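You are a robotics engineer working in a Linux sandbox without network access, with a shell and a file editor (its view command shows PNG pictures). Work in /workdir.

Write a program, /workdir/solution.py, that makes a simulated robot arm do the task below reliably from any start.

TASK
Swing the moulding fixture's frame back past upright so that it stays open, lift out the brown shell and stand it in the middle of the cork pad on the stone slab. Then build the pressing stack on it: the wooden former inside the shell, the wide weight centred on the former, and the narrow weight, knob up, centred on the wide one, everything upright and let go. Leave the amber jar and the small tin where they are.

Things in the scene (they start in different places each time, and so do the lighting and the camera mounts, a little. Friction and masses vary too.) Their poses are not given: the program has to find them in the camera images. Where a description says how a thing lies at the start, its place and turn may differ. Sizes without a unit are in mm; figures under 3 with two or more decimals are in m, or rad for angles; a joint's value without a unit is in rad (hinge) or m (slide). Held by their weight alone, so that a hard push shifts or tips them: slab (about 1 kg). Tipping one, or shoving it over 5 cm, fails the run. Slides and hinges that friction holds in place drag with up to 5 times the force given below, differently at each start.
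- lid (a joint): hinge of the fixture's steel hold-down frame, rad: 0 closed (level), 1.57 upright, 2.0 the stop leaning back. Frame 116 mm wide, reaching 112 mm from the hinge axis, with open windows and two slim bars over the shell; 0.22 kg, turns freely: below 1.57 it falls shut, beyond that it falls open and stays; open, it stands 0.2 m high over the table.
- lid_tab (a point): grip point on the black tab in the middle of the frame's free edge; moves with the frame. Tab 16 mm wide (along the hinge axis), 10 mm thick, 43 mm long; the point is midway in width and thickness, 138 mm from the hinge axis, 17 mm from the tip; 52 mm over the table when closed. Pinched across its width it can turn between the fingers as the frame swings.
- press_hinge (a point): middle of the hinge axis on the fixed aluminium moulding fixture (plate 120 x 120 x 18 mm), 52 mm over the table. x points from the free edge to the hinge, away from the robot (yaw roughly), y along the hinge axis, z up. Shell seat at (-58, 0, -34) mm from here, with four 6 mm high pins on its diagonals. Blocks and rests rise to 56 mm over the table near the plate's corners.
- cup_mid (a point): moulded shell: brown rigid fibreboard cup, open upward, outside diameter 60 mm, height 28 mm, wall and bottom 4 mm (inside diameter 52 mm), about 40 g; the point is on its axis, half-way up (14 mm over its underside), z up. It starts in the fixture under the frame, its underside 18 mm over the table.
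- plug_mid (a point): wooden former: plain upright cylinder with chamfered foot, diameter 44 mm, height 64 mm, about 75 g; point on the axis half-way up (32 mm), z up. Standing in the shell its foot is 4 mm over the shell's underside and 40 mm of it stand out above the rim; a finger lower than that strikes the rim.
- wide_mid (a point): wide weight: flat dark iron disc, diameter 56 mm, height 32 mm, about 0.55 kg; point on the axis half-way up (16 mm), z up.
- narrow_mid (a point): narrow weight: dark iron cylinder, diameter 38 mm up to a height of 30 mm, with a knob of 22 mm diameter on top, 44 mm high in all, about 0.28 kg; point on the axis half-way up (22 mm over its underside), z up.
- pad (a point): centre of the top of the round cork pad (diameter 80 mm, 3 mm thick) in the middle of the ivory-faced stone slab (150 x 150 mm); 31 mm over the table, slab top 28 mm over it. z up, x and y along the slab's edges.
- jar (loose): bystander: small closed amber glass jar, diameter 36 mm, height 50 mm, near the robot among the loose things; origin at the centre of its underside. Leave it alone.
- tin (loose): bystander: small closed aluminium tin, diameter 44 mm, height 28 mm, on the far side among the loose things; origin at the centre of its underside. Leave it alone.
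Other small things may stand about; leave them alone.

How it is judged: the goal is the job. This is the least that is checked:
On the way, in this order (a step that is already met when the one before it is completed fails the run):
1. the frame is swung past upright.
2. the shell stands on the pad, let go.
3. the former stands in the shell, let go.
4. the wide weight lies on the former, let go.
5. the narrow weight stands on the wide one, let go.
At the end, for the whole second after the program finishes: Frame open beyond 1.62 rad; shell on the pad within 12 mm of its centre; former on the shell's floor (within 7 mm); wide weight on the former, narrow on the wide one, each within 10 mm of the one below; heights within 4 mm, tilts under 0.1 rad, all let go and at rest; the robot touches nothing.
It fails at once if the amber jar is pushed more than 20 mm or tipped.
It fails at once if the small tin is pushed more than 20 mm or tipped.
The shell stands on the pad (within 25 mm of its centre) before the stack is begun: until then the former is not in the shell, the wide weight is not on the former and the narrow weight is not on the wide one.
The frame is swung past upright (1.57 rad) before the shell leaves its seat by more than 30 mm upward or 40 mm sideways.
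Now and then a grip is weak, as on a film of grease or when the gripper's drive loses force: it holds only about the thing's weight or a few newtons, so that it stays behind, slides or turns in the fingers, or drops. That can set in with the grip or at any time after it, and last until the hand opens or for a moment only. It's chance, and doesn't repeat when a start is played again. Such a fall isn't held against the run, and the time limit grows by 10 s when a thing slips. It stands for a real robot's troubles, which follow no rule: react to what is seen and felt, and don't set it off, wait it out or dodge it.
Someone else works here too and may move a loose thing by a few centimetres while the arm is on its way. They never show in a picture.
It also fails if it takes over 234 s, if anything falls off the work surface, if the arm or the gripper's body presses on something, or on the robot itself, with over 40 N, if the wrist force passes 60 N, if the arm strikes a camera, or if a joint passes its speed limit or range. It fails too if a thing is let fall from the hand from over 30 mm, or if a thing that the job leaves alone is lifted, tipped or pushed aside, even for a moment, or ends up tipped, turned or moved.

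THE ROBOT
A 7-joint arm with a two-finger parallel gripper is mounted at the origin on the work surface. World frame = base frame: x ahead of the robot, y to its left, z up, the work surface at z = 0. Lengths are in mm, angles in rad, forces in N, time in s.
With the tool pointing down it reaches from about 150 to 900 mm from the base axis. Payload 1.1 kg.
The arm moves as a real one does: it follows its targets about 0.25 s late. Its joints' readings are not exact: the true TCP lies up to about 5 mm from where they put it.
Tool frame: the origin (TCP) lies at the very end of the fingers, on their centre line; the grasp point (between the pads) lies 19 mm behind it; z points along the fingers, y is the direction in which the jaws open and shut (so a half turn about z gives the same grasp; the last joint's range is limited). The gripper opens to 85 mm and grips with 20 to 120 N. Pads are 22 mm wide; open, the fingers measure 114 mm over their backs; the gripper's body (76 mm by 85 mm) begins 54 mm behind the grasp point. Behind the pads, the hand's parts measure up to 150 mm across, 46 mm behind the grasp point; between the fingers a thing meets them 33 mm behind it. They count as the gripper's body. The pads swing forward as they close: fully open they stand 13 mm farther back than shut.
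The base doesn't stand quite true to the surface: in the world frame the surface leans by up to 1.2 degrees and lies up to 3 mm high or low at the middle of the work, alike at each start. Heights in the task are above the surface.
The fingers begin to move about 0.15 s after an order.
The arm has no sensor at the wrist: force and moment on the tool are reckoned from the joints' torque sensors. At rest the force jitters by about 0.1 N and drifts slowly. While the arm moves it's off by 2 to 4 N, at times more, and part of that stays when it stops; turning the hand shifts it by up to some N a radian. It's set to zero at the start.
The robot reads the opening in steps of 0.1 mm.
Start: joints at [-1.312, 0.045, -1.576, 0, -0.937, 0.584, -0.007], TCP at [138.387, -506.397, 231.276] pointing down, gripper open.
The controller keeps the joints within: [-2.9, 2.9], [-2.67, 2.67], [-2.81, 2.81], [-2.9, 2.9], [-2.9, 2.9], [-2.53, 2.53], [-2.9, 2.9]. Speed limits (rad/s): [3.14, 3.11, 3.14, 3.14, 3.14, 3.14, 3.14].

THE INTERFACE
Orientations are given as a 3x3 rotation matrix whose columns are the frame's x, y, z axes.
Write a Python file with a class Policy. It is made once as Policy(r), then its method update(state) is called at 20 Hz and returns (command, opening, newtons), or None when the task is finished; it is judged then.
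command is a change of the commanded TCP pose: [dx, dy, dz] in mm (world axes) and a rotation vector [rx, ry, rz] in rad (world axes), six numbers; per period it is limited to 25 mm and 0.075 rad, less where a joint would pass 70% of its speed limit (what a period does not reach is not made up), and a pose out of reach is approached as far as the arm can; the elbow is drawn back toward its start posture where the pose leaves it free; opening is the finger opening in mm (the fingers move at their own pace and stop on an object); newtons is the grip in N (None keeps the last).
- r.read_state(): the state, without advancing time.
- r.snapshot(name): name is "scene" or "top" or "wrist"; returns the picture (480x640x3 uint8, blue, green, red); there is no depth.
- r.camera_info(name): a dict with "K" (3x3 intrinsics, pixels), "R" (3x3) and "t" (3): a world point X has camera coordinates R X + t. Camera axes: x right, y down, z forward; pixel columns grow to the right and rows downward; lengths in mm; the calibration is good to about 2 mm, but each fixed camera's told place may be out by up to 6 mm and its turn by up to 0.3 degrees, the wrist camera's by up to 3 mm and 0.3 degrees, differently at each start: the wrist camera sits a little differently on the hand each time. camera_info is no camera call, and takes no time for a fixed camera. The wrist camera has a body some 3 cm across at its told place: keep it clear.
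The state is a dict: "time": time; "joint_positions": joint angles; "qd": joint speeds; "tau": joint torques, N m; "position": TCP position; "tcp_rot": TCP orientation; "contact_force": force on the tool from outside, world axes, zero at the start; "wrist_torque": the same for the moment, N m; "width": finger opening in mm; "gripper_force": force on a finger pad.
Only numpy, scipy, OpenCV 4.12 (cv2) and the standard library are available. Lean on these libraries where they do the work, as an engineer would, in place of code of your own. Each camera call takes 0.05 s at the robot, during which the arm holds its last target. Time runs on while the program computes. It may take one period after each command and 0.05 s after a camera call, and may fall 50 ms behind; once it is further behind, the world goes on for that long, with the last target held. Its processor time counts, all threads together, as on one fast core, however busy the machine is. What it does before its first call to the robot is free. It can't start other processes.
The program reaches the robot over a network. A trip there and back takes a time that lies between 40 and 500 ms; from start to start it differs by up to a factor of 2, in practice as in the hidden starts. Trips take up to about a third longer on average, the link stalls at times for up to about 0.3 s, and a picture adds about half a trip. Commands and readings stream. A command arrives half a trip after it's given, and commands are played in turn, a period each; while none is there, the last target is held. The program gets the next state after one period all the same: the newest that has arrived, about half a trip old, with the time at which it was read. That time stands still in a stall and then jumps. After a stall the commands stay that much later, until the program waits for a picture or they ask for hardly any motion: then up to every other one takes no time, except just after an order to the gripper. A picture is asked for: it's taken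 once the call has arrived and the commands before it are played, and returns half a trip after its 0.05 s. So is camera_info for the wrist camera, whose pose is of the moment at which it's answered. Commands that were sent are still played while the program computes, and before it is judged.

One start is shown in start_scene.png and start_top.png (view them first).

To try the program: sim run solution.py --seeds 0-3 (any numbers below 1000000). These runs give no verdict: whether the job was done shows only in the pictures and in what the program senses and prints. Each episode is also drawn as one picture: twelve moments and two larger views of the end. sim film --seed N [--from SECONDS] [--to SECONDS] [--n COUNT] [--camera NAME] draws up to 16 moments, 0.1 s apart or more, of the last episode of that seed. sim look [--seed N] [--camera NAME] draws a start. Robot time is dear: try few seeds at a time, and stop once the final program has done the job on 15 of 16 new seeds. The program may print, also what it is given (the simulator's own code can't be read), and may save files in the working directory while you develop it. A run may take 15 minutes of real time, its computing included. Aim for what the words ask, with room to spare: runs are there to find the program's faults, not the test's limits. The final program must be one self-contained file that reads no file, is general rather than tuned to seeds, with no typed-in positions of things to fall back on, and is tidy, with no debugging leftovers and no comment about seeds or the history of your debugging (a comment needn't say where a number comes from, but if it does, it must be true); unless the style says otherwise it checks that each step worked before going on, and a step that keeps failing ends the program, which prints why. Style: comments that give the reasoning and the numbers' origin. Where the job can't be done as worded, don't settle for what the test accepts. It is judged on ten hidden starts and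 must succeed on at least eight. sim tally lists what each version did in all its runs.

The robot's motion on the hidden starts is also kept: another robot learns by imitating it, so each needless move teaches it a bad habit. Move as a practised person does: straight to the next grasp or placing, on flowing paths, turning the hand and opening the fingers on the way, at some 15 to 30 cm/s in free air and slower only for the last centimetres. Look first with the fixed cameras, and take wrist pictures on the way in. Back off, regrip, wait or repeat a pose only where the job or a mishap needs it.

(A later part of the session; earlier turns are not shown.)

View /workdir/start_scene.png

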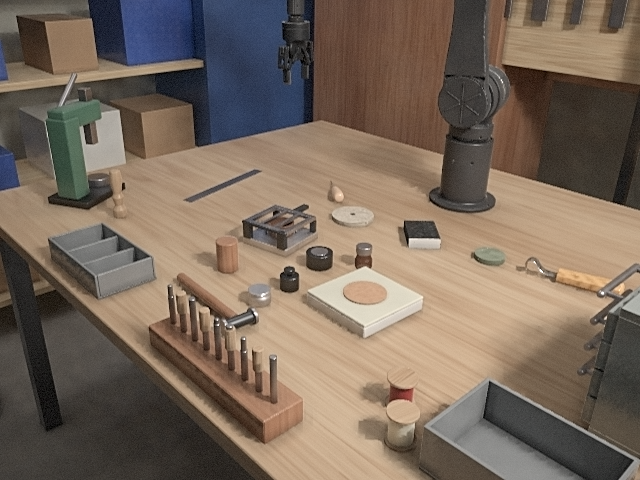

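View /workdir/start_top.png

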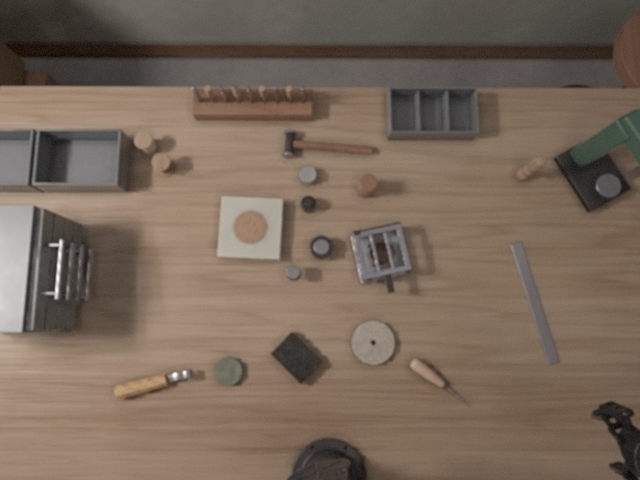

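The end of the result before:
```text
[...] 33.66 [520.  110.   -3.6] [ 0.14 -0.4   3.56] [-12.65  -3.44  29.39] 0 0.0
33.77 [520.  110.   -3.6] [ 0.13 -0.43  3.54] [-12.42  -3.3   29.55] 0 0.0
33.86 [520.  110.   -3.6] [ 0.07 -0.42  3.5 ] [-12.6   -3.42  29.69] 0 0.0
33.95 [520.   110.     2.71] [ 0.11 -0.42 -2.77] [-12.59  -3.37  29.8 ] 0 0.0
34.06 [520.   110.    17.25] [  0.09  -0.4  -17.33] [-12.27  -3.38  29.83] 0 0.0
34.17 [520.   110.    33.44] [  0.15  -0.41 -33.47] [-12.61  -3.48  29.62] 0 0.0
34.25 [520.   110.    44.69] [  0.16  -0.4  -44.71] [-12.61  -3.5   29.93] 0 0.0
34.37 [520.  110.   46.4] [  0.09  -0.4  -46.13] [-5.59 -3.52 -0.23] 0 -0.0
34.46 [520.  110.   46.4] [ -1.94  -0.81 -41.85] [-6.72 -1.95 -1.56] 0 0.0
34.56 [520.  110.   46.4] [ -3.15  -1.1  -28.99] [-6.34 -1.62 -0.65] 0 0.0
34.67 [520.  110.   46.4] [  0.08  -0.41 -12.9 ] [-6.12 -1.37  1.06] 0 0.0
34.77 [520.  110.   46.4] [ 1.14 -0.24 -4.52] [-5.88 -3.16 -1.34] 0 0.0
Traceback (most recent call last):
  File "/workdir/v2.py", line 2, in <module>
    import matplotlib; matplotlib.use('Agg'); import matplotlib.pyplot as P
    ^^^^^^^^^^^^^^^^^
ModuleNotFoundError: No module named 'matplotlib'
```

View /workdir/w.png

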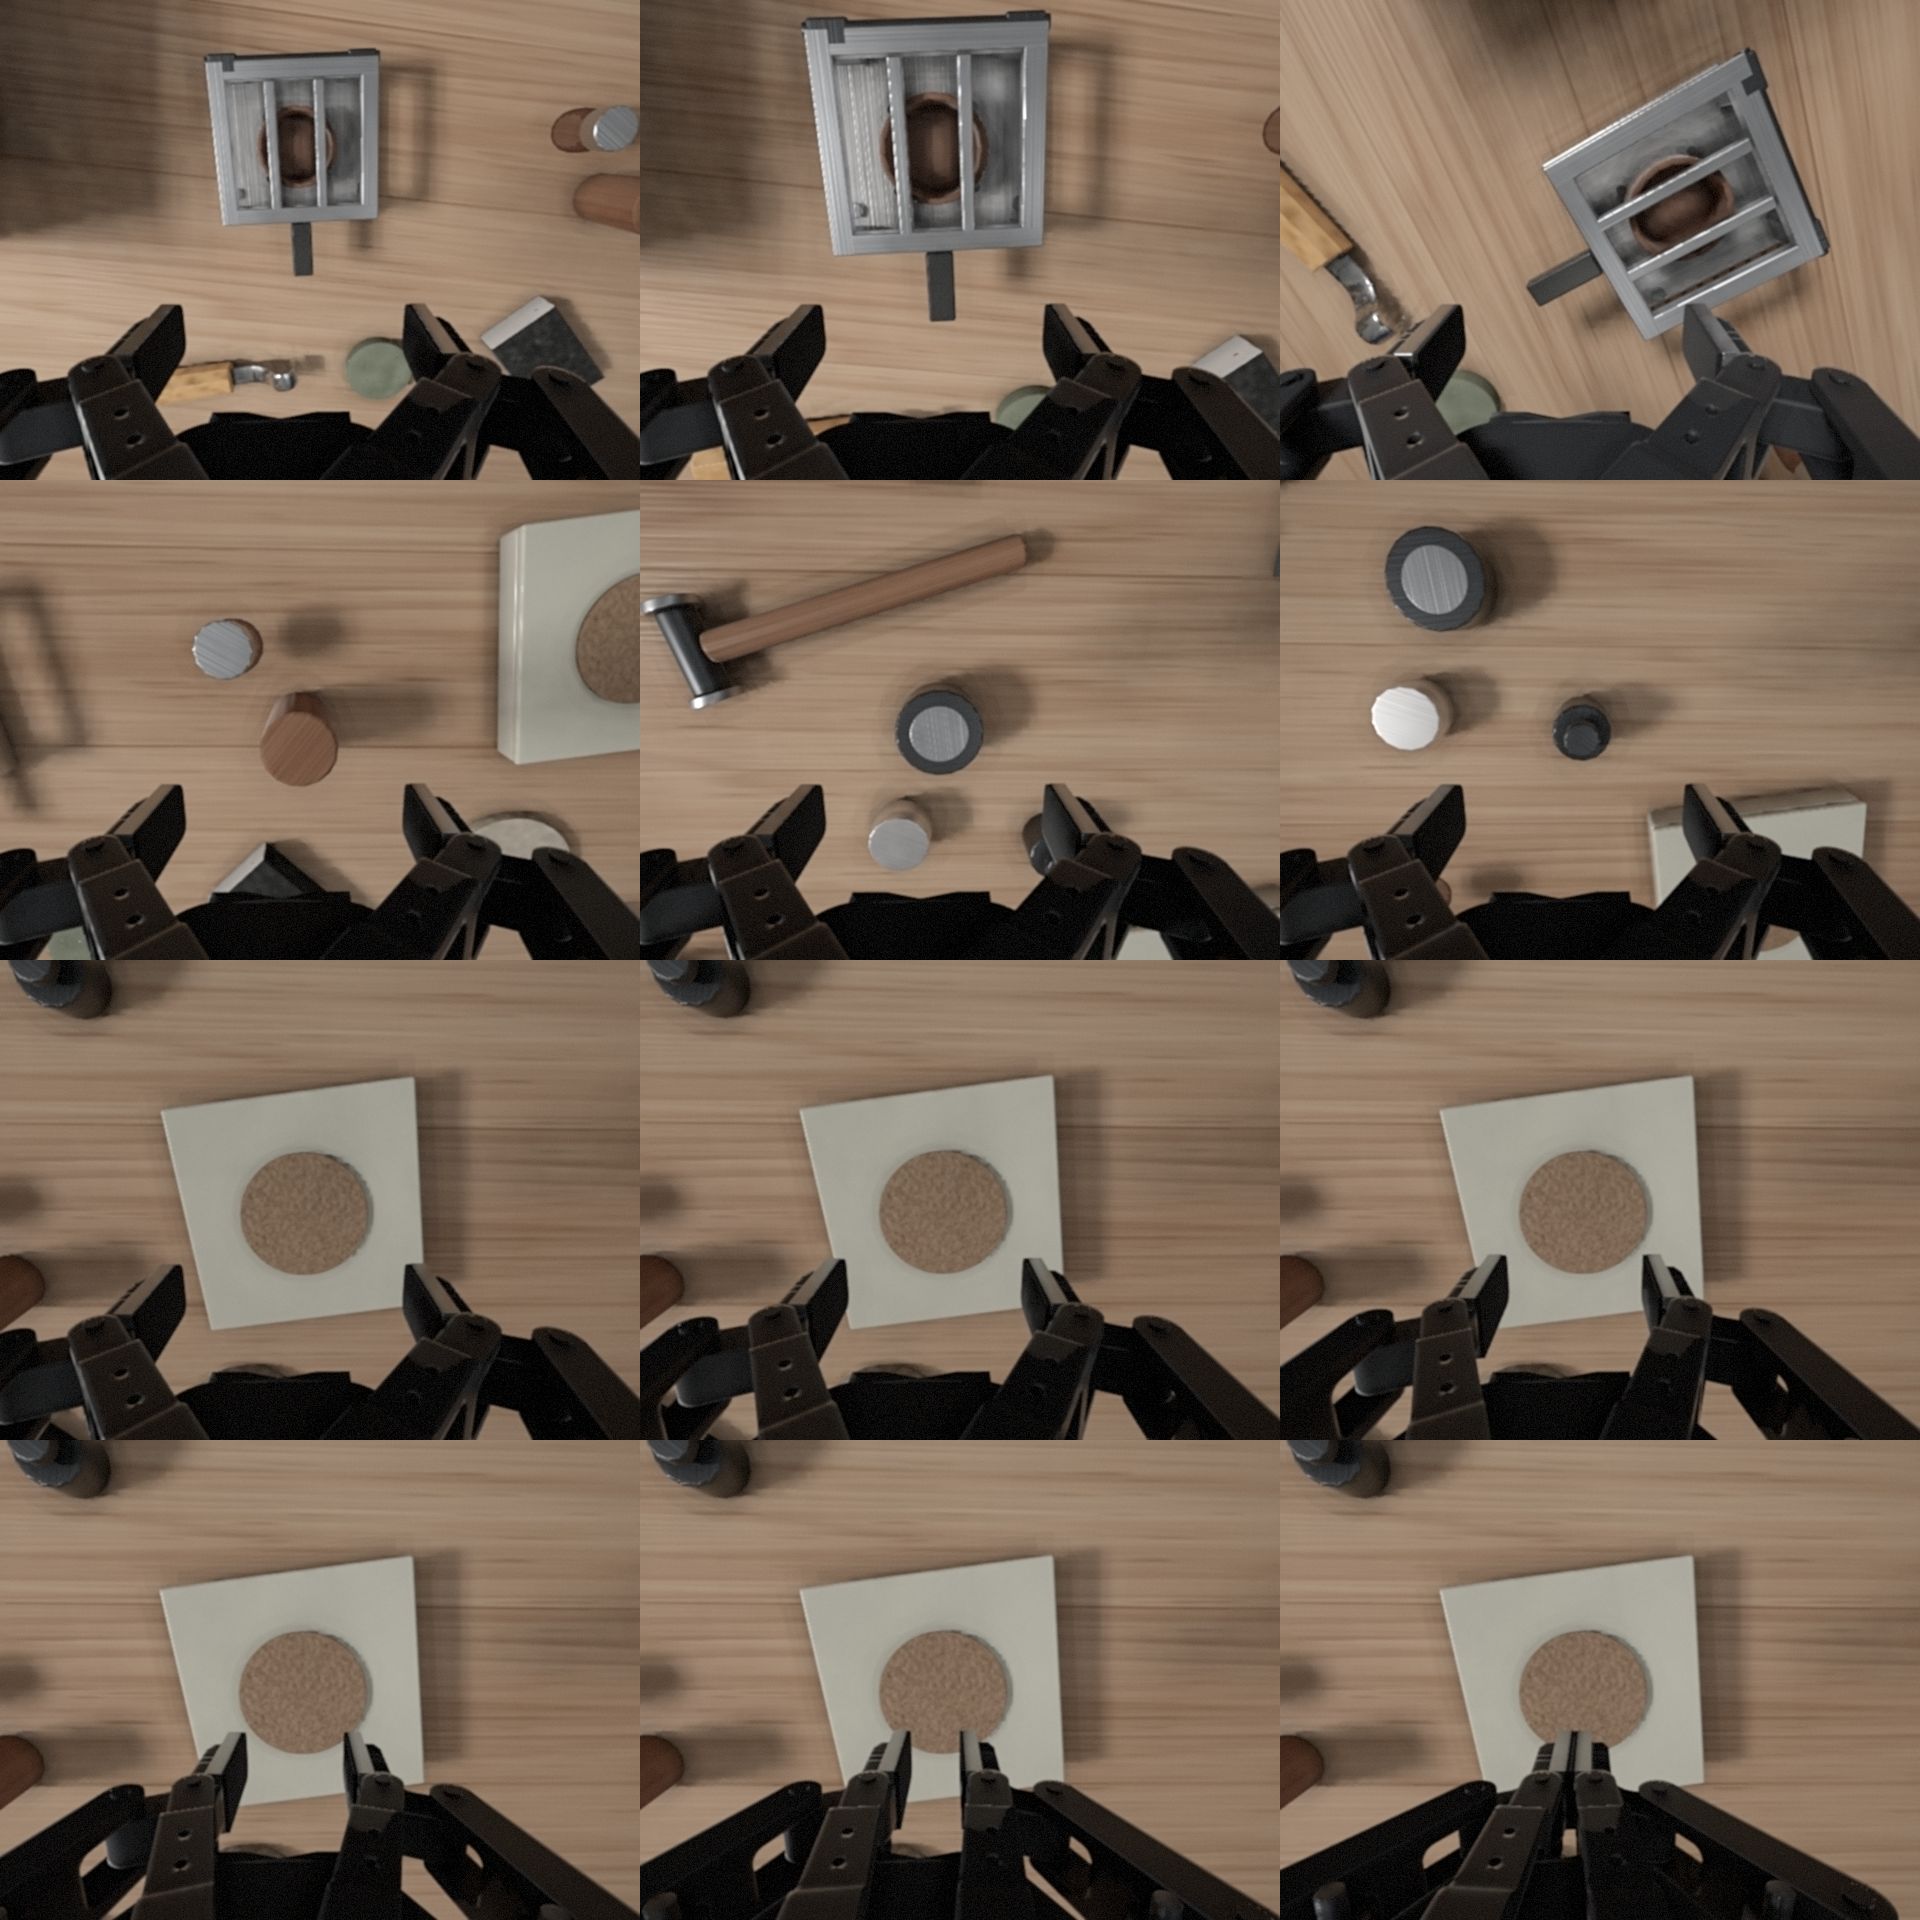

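```bash
cd /workdir; cat > v3.py <<'E'
import pickle,cv2,numpy as np
np.set_printoptions(precision=2,suppress=True,linewidth=200)
def rect(im,c,z,xs,ys):
    X,Y=np.meshgrid(xs,ys,indexing='ij');P=np.stack([X,Y,0*X+z],-1)@c['R'].T+c['t'];P=P@c['K'].T
    return cv2.remap(im,(P[...,0]/P[...,2]).astype('f'),(P[...,1]/P[...,2]).astype('f'),cv2.INTER_CUBIC)
A=[];W=[]
for i in range(12):
    d=pickle.load(open(f'd/p{i}.pkl','rb'))
    im=rect(*d['top'],50,np.arange(800,300,-2.),np.arange(440,-440,-2.))
    f=np.log(im.astype('f')+4); f-=np.median(f.reshape(-1,3),0)
    red=f[...,2]-f[...,1]; warm=f[...,2]-f[...,0]
    g=lambda a,k:cv2.cvtColor(np.clip(128+k*a,0,255).astype('u1'),8)
    if i<8:A.append(np.hstack([im,g(f.mean(2),100),g(red,600),g(warm,250)]))
    W.append(cv2.resize(np.hstack([d['wrist'][0][285:345,140:200],d['wrist'][0][285:345,380:440]]),None,fx=5,fy=5,interpolation=cv2.INTER_CUBIC))
cv2.imwrite('t.png',np.vstack(A))
cv2.imwrite('w.png',np.vstack([np.hstack(W[i:i+3]) for i in range(0,12,3)]))
c=d['wrist'][1];st=d['st']
for y in(42.5,-42.5):
    p=c['K']@(c['R']@(st['position']+st['tcp_rot']@[11,y,-13])+c['t']);print(p[:2]/p[2])
log,pics=pickle.load(open('d/e0.pkl','rb'))
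for im,c,st in pics: print(np.round(st['tcp_rot'].T@(-c['R'].T@c['t']-st['position']),2),cv2.Rodrigues(st['tcp_rot'].T@c['R'].T)[0].ravel().tolist())
im,c,st=pics[2]
cv2.imwrite('s.png',np.hstack([rect(pics[k][0],pics[k][1],56,np.arange(540,330,-.25),np.arange(420,240,-.25)) for k in (2,3)]))
E
python3 v3.py
```

View /workdir/t.png

View /workdir/w.png

View /workdir/s.png

```text
[403.56 293.27]
[183.78 293.28]
[  66.46    7.25 -143.52] [-0.20886403573737033, -0.20757133195063038, 1.5605063358724922]
[  66.5     7.15 -143.48] [-0.20891129262479347, -0.20754286659550583, 1.5604175149832866]
[  66.38    7.3  -143.05] [-0.20945926324336878, -0.20768629941688185, 1.5605384137318905]
[  66.56    7.07 -143.53] [-0.2078903610604271, -0.20782539529833854, 1.5605377185344709]
[  66.5     7.5  -143.68] [-0.20851048794362023, -0.20740931235666962, 1.5611774032429822]
[  66.64    7.27 -143.23] [-0.2090483128155969, -0.20764556185608243, 1.5604662514841319]
[  66.16    7.55 -143.69] [-0.20874044271088824, -0.20748573119724725, 1.56083556779348]
[  66.23    7.56 -143.58] [-0.20878126371209585, -0.20755478939254798, 1.5609792825650002]
[  66.45    7.23 -143.63] [-0.20879538273574197, -0.2074145822591201, 1.5605111025792244]
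[  66.48    7.23 -143.54] [-0.20886973992381572, -0.20755890671867924, 1.5605121816904854]
[  66.47    7.21 -143.47] [-0.20892919927207274, -0.20762919142086247, 1.5604211526627432]
[  66.45    7.21 -143.47] [-0.20894954069519556, -0.20763100625603767, 1.5604410290767026]
[  66.46    7.23 -143.48] [-0.2088794401389841, -0.20759368286488195, 1.5604838938059458]
```

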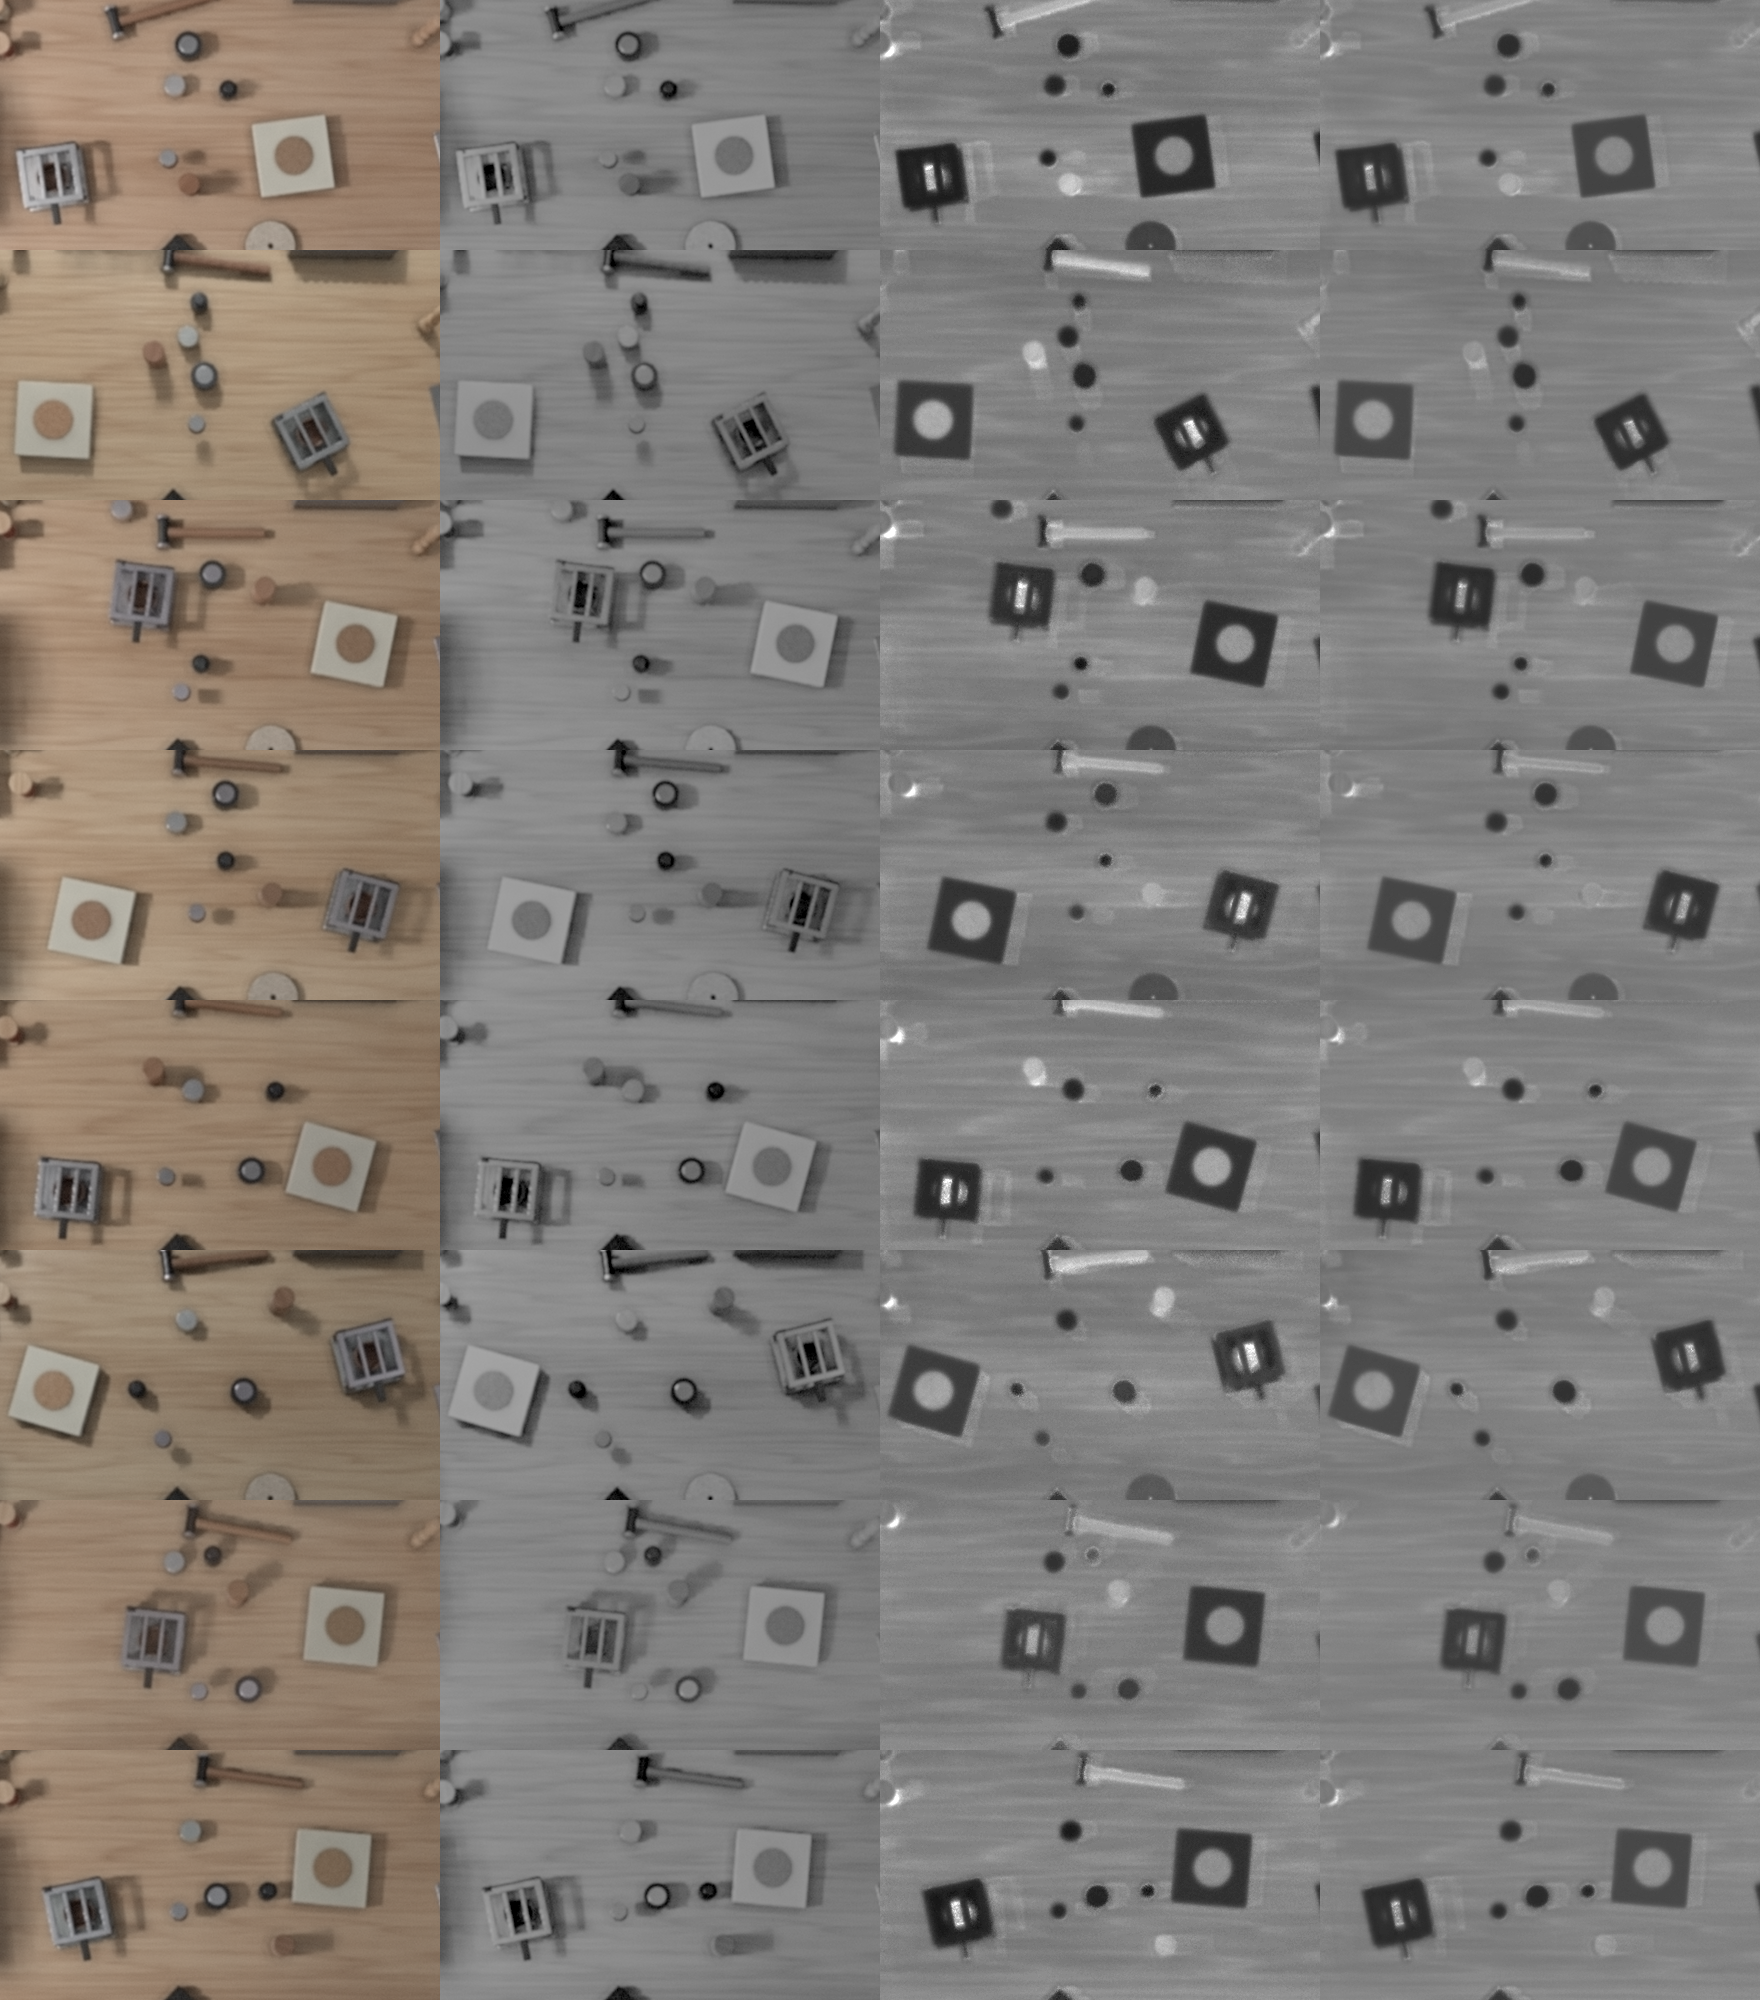

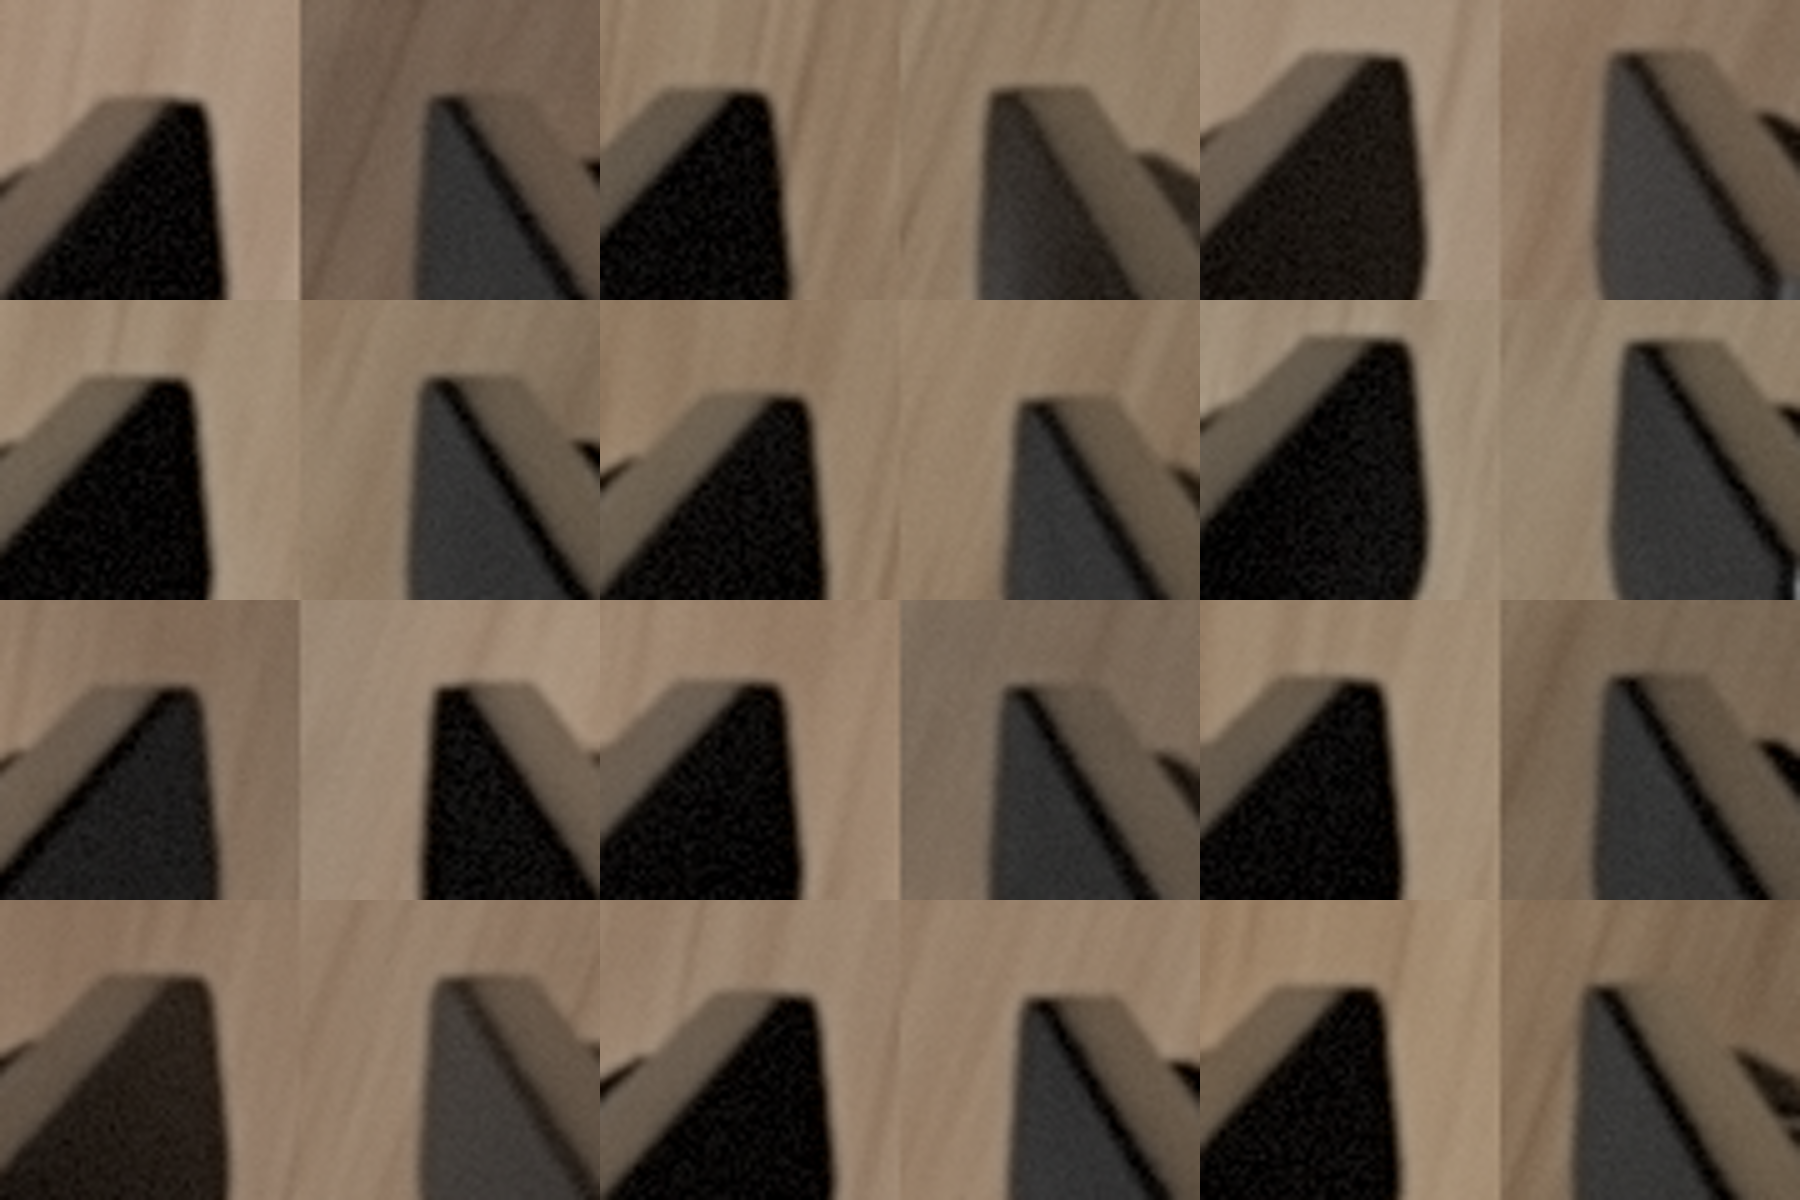

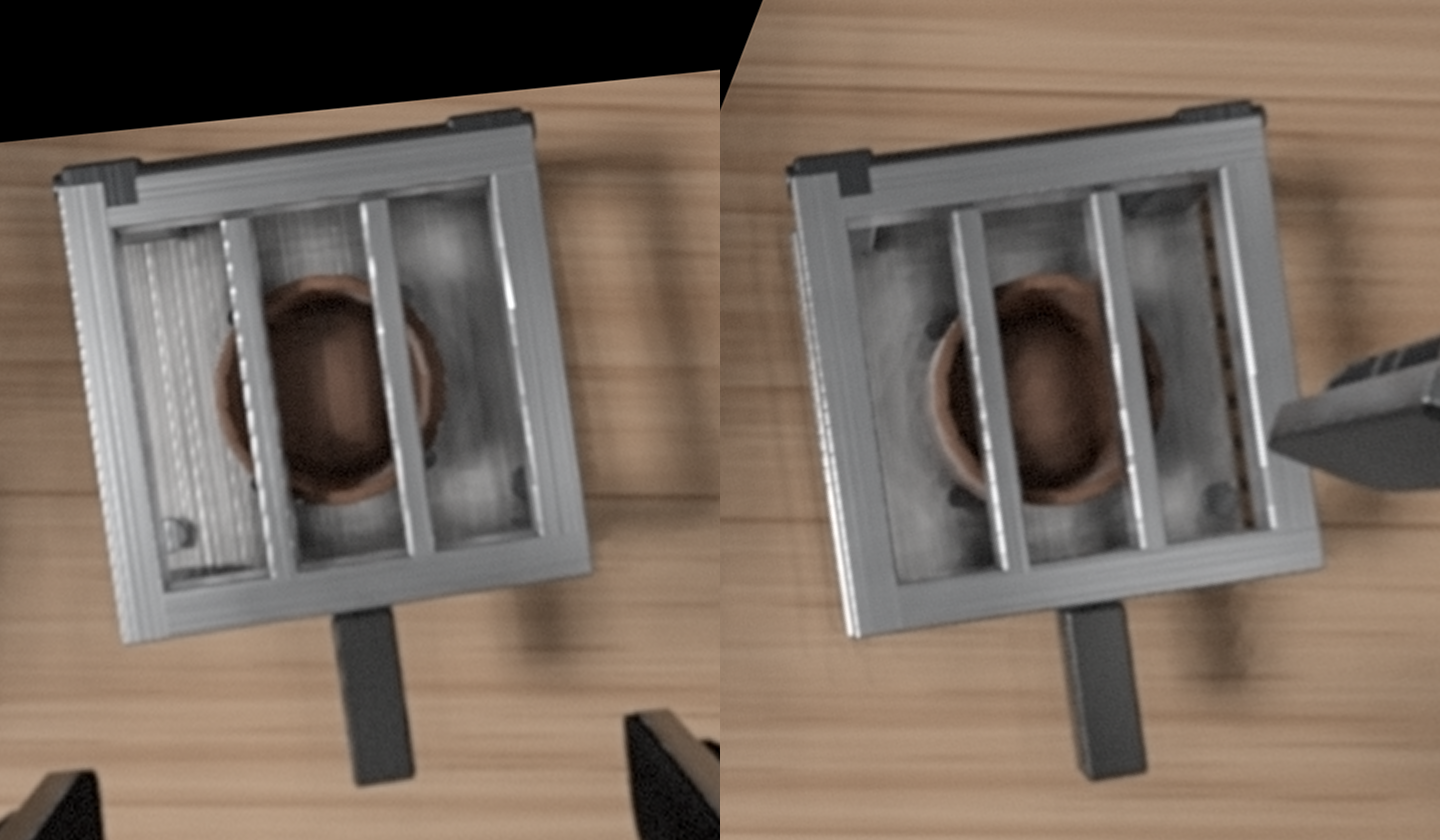

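```bash
cd /workdir; cat > per.py <<'E'
import numpy as np, cv2
from scipy.optimize import least_squares
from scipy.spatial.transform import Rotation as Rot
UP=np.array([0,0,1.])
def turn(v): return cv2.Rodrigues(np.asarray(v,float))[0]
class View:
    def __init__(s,img,K,R,t):
        s.img,s.K,s.R,s.t=img,K,R,t; s.eye=-R.T@t
    def px(s,P):
        q=(P@s.R.T+s.t)@s.K.T
        return q[...,:2]/q[...,2:]
def sample(im,uv):
    uv=uv.astype(np.float32)
    return cv2.remap(im,uv[...,0],uv[...,1],cv2.INTER_LINEAR)
GX,GY=np.meshgrid(np.arange(250,850,2.),np.arange(-460,460,2.),indexing='ij')
def plan(v,z):
    im=sample(v.img,v.px(np.stack([GX,GY,0*GX+z],-1)))
    f=np.log(cv2.GaussianBlur(im.astype(np.float32),(0,0),.8)+6)
    f=np.dstack([f.mean(2),f[...,2]-f[...,1],f[...,0]-f[...,2]])
    f-=np.median(f[::4,::4].reshape(-1,3),0)
    return cv2.split(f)
def ring(a,b):
    n=int(b/2); r=2*np.hypot(*np.mgrid[-n:n+1,-n:n+1]); return ((r>=a)&(r<=b)).astype(np.uint8)
def mean(f,a,b): k=ring(a,b); return cv2.filter2D(f,-1,k/k.sum())
def low(f,a,b): return cv2.erode(f,ring(a,b))
def high(f,a,b): return cv2.dilate(f,ring(a,b))
def score(name,L,red,grey):
    if name=='pad': return np.minimum(mean(np.minimum(L,.25),48,70),mean(grey,48,70)-mean(grey,0,34))+mean(np.minimum(grey,.2),48,70)-abs(mean(L,0,34))*.1
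    if name=='fix': g=np.clip(grey,0,.25); return mean(g,36,56)-mean(g,86,96)+.1*np.clip(-mean(L,0,14),0,1)
    if name=='former': r=np.clip(red,0,.15); return (low(r,0,14)+mean(r,0,20))/2-mean(r,28,36)
    if name=='wide': return np.minimum(mean(L,0,14),mean(L,33,39))-(mean(L,21,26)+high(L,22,25))/2
    if name=='narrow': return (mean(L,24,30)+low(L,26,28))/2-(mean(L,0,17)+high(L,0,14))/2
E
cat > t1.py <<'E'
from per import *
import pickle,time,sys,glob
for i in range(len(glob.glob('d/p*.pkl'))):
    d=pickle.load(open(f'd/p{i}.pkl','rb')); c=d['top'][1]; v=View(d['top'][0],c['K'],c['R'],c['t'])
    t=time.process_time();free=(abs(GY)<400)&(GX>330)&(GX<800);o=''
    for n,z,r in(('pad',31,75),('fix',56,65),('wide',32,35),('narrow',32,25),('former',60,30)):
        S=np.where(free,score(n,*plan(v,z)),-9); k=np.unravel_index(S.argmax(),S.shape); D=np.hypot(GX-GX[k],GY-GY[k])
        o+=f' {n} {GX[k]:.0f},{GY[k]:.0f} {S[k]:.2f}/{S[D>r].max():.2f}'; free&=D>r
    print(i,o,round(time.process_time()-t,2))
E
python3 t1.py
cat > t2.py <<'E'
from per import *
import pickle
np.set_printoptions(precision=2,suppress=True,linewidth=200)
O=[]
for i in range(12):
    d=pickle.load(open(f'd/p{i}.pkl','rb')); g=d['wrist'][0].astype('f').mean(2)
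    g=cv2.GaussianBlur(g,(0,0),.8); out=[]
    for u0,sg in((181,1),(402,-1)):
        # inner edge
        vs=np.arange(312,330); us=np.arange(u0-16,u0+17)
        G=sg*np.gradient(g,axis=1)[np.ix_(vs,us)]; k=G.argmax(1); r=np.arange(len(vs))
        a,b,c=G[r,k-1],G[r,k],G[r,k+1]; uu=us[k]+.5*(a-c)/(a-2*b+c); pf=np.polyfit(vs,uu,1)
        uc=int(round(np.polyval(pf,303)-sg*4.5)); G=-np.gradient(g[285:320,uc-1:uc+2].mean(1)); k=G.argmax(); a,b,c=G[k-1:k+2]; vv=285+k+.5*(a-c)/(a-2*b+c)
        out+=[np.polyval(pf,vv),vv,pf[0]]
    O.append(out); print(np.array(out),out[3]-out[0],d['st']['width'])
O=np.array(O); m=O.mean(0); print(m,O.std(0))
c=d['wrist'][1];st=d['st'];v=View(None,c['K'],c['R'],c['t'])
f=lambda p:(v.px(st['position']+np.array([[p[0],p[1]-42.5,p[2]],[p[0],p[1]+42.5,p[2]]])@st['tcp_rot'].T).ravel()-m[[0,1,3,4]])
print(least_squares(f,[8,0,-13]).x)
E
python3 t2.py; python3 - <<'E'
import pickle
log,pics=pickle.load(open('/workdir/d/e0.pkl','rb'))
print([(round(s['time'],2),w,round(s['width'],1),round(s['gripper_force'],1)) for s,p,w in log if 20.7<s['time']<22.9])
E
```

```text
0  pad 492,-150 0.42/0.21 fix 452,340 0.33/0.10 wide 716,66 0.44/0.04 narrow 624,-18 0.51/0.15 former 432,60 0.08/0.04 0.19
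1  pad 464,340 0.38/0.13 fix 436,-182 0.35/0.12 wide 554,32 0.24/0.02 narrow 690,40 0.35/0.18 former 588,130 0.08/0.04 0.18
2  pad 516,-272 0.40/0.12 fix 612,158 0.33/0.10 wide 656,16 0.37/0.04 narrow 474,38 0.37/0.13 former 732,80 0.06/0.05 0.18
3  pad 460,260 0.44/0.14 fix 484,-282 0.35/0.10 wide 718,-10 0.40/0.05 narrow 582,-12 0.55/0.19 former 772,52 0.05/0.04 0.18
4  pad 470,-224 0.33/0.09 fix 418,306 0.33/0.10 wide 462,-64 0.46/0.07 narrow 622,-114 0.62/0.13 former 650,130 0.07/0.05 0.2
5  pad 522,338 0.45/0.14 fix 588,-298 0.34/0.12 wide 522,-48 0.37/0.08 narrow 520,164 0.49/0.19 former 696,-124 0.07/0.05 0.18
6  pad 552,-252 0.35/0.12 fix 518,134 0.31/0.09 wide 424,-56 0.31/0.04 narrow 694,14 0.41/0.08 former 614,-34 0.05/0.03 0.19
7  pad 568,-228 0.34/0.13 fix 474,284 0.34/0.11 wide 510,6 0.45/0.05 narrow 520,-96 0.57/0.11 former 410,-124 0.06/0.04 0.19
8  pad 498,210 0.45/0.14 fix 520,-154 0.32/0.13 wide 646,-160 0.44/0.06 narrow 582,90 0.46/0.15 former 428,52 0.04/0.04 0.21
9  pad 624,294 0.44/0.14 fix 576,-296 0.34/0.13 wide 498,104 0.43/0.05 narrow 536,-110 0.47/0.19 former 486,-8 0.05/0.05 0.19
10  pad 468,-336 0.29/0.20 fix 430,388 0.29/0.10 wide 702,-34 0.45/0.05 narrow 488,-180 0.52/0.31 former 428,148 0.08/0.05 0.2
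11  pad 638,-310 0.36/0.15 fix 500,132 0.31/0.09 wide 704,12 0.37/0.03 narrow 438,-140 0.28/0.12 former 454,-16 0.05/0.04 0.18
[181.05 304.75   0.1  405.05 303.73  -0.09] 223.9944016697781 85.42799999999998
[173.87 302.89   0.1  396.79 302.38  -0.05] 222.92090427689442 85.42799999999998
[181.11 295.9    0.1  401.14 294.92  -0.08] 220.02200968668188 85.42799999999998
[177.83 300.32   0.11 403.22 300.    -0.06] 225.38896087483334 85.42799999999998
[181.31 303.93   0.1  402.97 304.46  -0.08] 221.66087732985986 85.42799999999998
[181.69 292.57   0.1  403.82 292.81  -0.07] 222.1294609908148 85.42799999999998
[179.87 301.93   0.09 406.36 301.82  -0.08] 226.48671408352095 85.42799999999998
[176.12 301.24   0.11 399.85 301.82  -0.07] 223.73687063930902 85.42799999999998
[176.17 300.78   0.11 400.02 299.71  -0.05] 223.84514875549547 85.42799999999998
[181.65 299.85   0.1  405.99 299.93  -0.08] 224.33807143972766 85.42799999999998
[182.98 303.75   0.1  403.62 304.07  -0.07] 220.63070661372973 85.42799999999998
[175.79 302.04   0.11 395.98 301.73  -0.05] 220.18903710043412 85.42799999999998
[179.12 300.83   0.1  402.07 300.61  -0.07] [2.87 3.35 0.01 3.23 3.4  0.01]
[  9.04  -1.07 -15.59]
[(21.02, 55, 69.9, 0.0), (21.06, 55, 69.9, 0.0), (21.1, 55, 69.9, 0.0), (21.16, 55, 69.9, 0.0), (21.2, 55, 69.9, 0.0), (21.27, 55, 69.9, 0.0), (21.31, 55, 69.9, 0.0), (21.36, 55, 66.6, 0.0), (21.41, 55, 59.4, 0.0), (21.47, 55, 55.1, 0.0), (21.51, 55, 55.0, 0.0), (21.57, 55, 55.0, 0.0), (21.59, 55, 55.0, 0.0), (21.67, 55, 55.0, 0.0), (21.72, 55, 55.0, 0.0), (21.77, 55, 55.0, 0.0), (22.43, 40, 55.0, 0.0), (22.47, 40, 55.0, 0.0), (22.52, 40, 55.0, 0.0), (22.57, 40, 55.0, 0.0), (22.61, 40, 55.0, 0.0), (22.67, 40, 55.0, 0.0), (22.73, 40, 55.0, 0.0), (22.76, 40, 55.0, 0.0), (22.82, 40, 47.9, 0.0), (22.87, 40, 41.0, 0.0)]
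```

```bash
cd /workdir; cat > t3.py <<'E'
from per import *
import pickle
np.set_printoptions(precision=2,suppress=True,linewidth=200)
log,pics=pickle.load(open('d/e0.pkl','rb'))
im,c,st=pics[7]
v=View(None,c['K'],c['R']@st['tcp_rot'],c['R']@st['position']+c['t'])
def retreat(w): return 57.15*(0.9947-np.sqrt(1-(w/114.3-.102)**2))
T=[]
for im,c,st in [pics[0]]+pics[7:12]:
    w=st['width']; P=v.px(np.array([[8,-w/2,-retreat(w)],[8,w/2,-retreat(w)]])); g=cv2.GaussianBlur(im.astype('f').mean(2),(0,0),.8); out=[]
    for (u0,v0),sg in zip(P.round().astype(int),(1,-1)):
        vs=np.arange(v0+12,v0+26); us=np.arange(u0-12,u0+13)
        G=sg*np.gradient(g,axis=1)[np.ix_(vs,us)]; k=G[:,1:-1].argmax(1)+1; r=np.arange(len(vs))
        a,b,c=G[r,k-1],G[r,k],G[r,k+1]; uu=us[k]+.5*(a-c)/(a-2*b+c); pf=np.polyfit(vs,uu,1)
        uc=int(round(np.polyval(pf,v0+4)-sg*4.5)); G=-np.gradient(g[v0-10:v0+15,uc-1:uc+2].mean(1)); k=G.argmax(); a,b,c=G[k-1:k+2]; vv=v0-10+k+.5*(a-c)/(a-2*b+c)
        out+=[np.polyval(pf,vv),vv]
    print(w,P.ravel(),np.array(out)-P.ravel())
T=[cv2.resize(pics[k][0][280:400,150:440],None,fx=5,fy=5,interpolation=cv2.INTER_CUBIC) for k in (0,11)]
T.append(cv2.resize(np.hstack([pics[4][0][195:315,250:350],pics[5][0][195:315,250:350],pics[6][0][195:315,255:345]]),None,fx=5,fy=5,interpolation=cv2.INTER_CUBIC))
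cv2.imwrite('w.png',np.vstack(T))
E
python3 t3.py
```

View /workdir/w.png

```text
84.976 [183.8  299.96 402.32 299.86] [-2.78  4.76  2.66  3.8 ]
84.976 [183.8  299.96 402.32 299.86] [-2.18  4.44  2.42  3.99]
69.94699999999999 [206.97 294.51 380.53 294.44] [-1.86  4.33  2.27  3.63]
55.031 [227.56 290.92 360.85 290.87] [-1.37  3.97  2.07  3.38]
40.001999999999995 [246.82 288.61 342.17 288.57] [-1.37  3.58  1.16  3.31]
20.000999999999998 [271.09 287.13 318.28 287.11] [-1.23  3.66  1.03  3.08]
```

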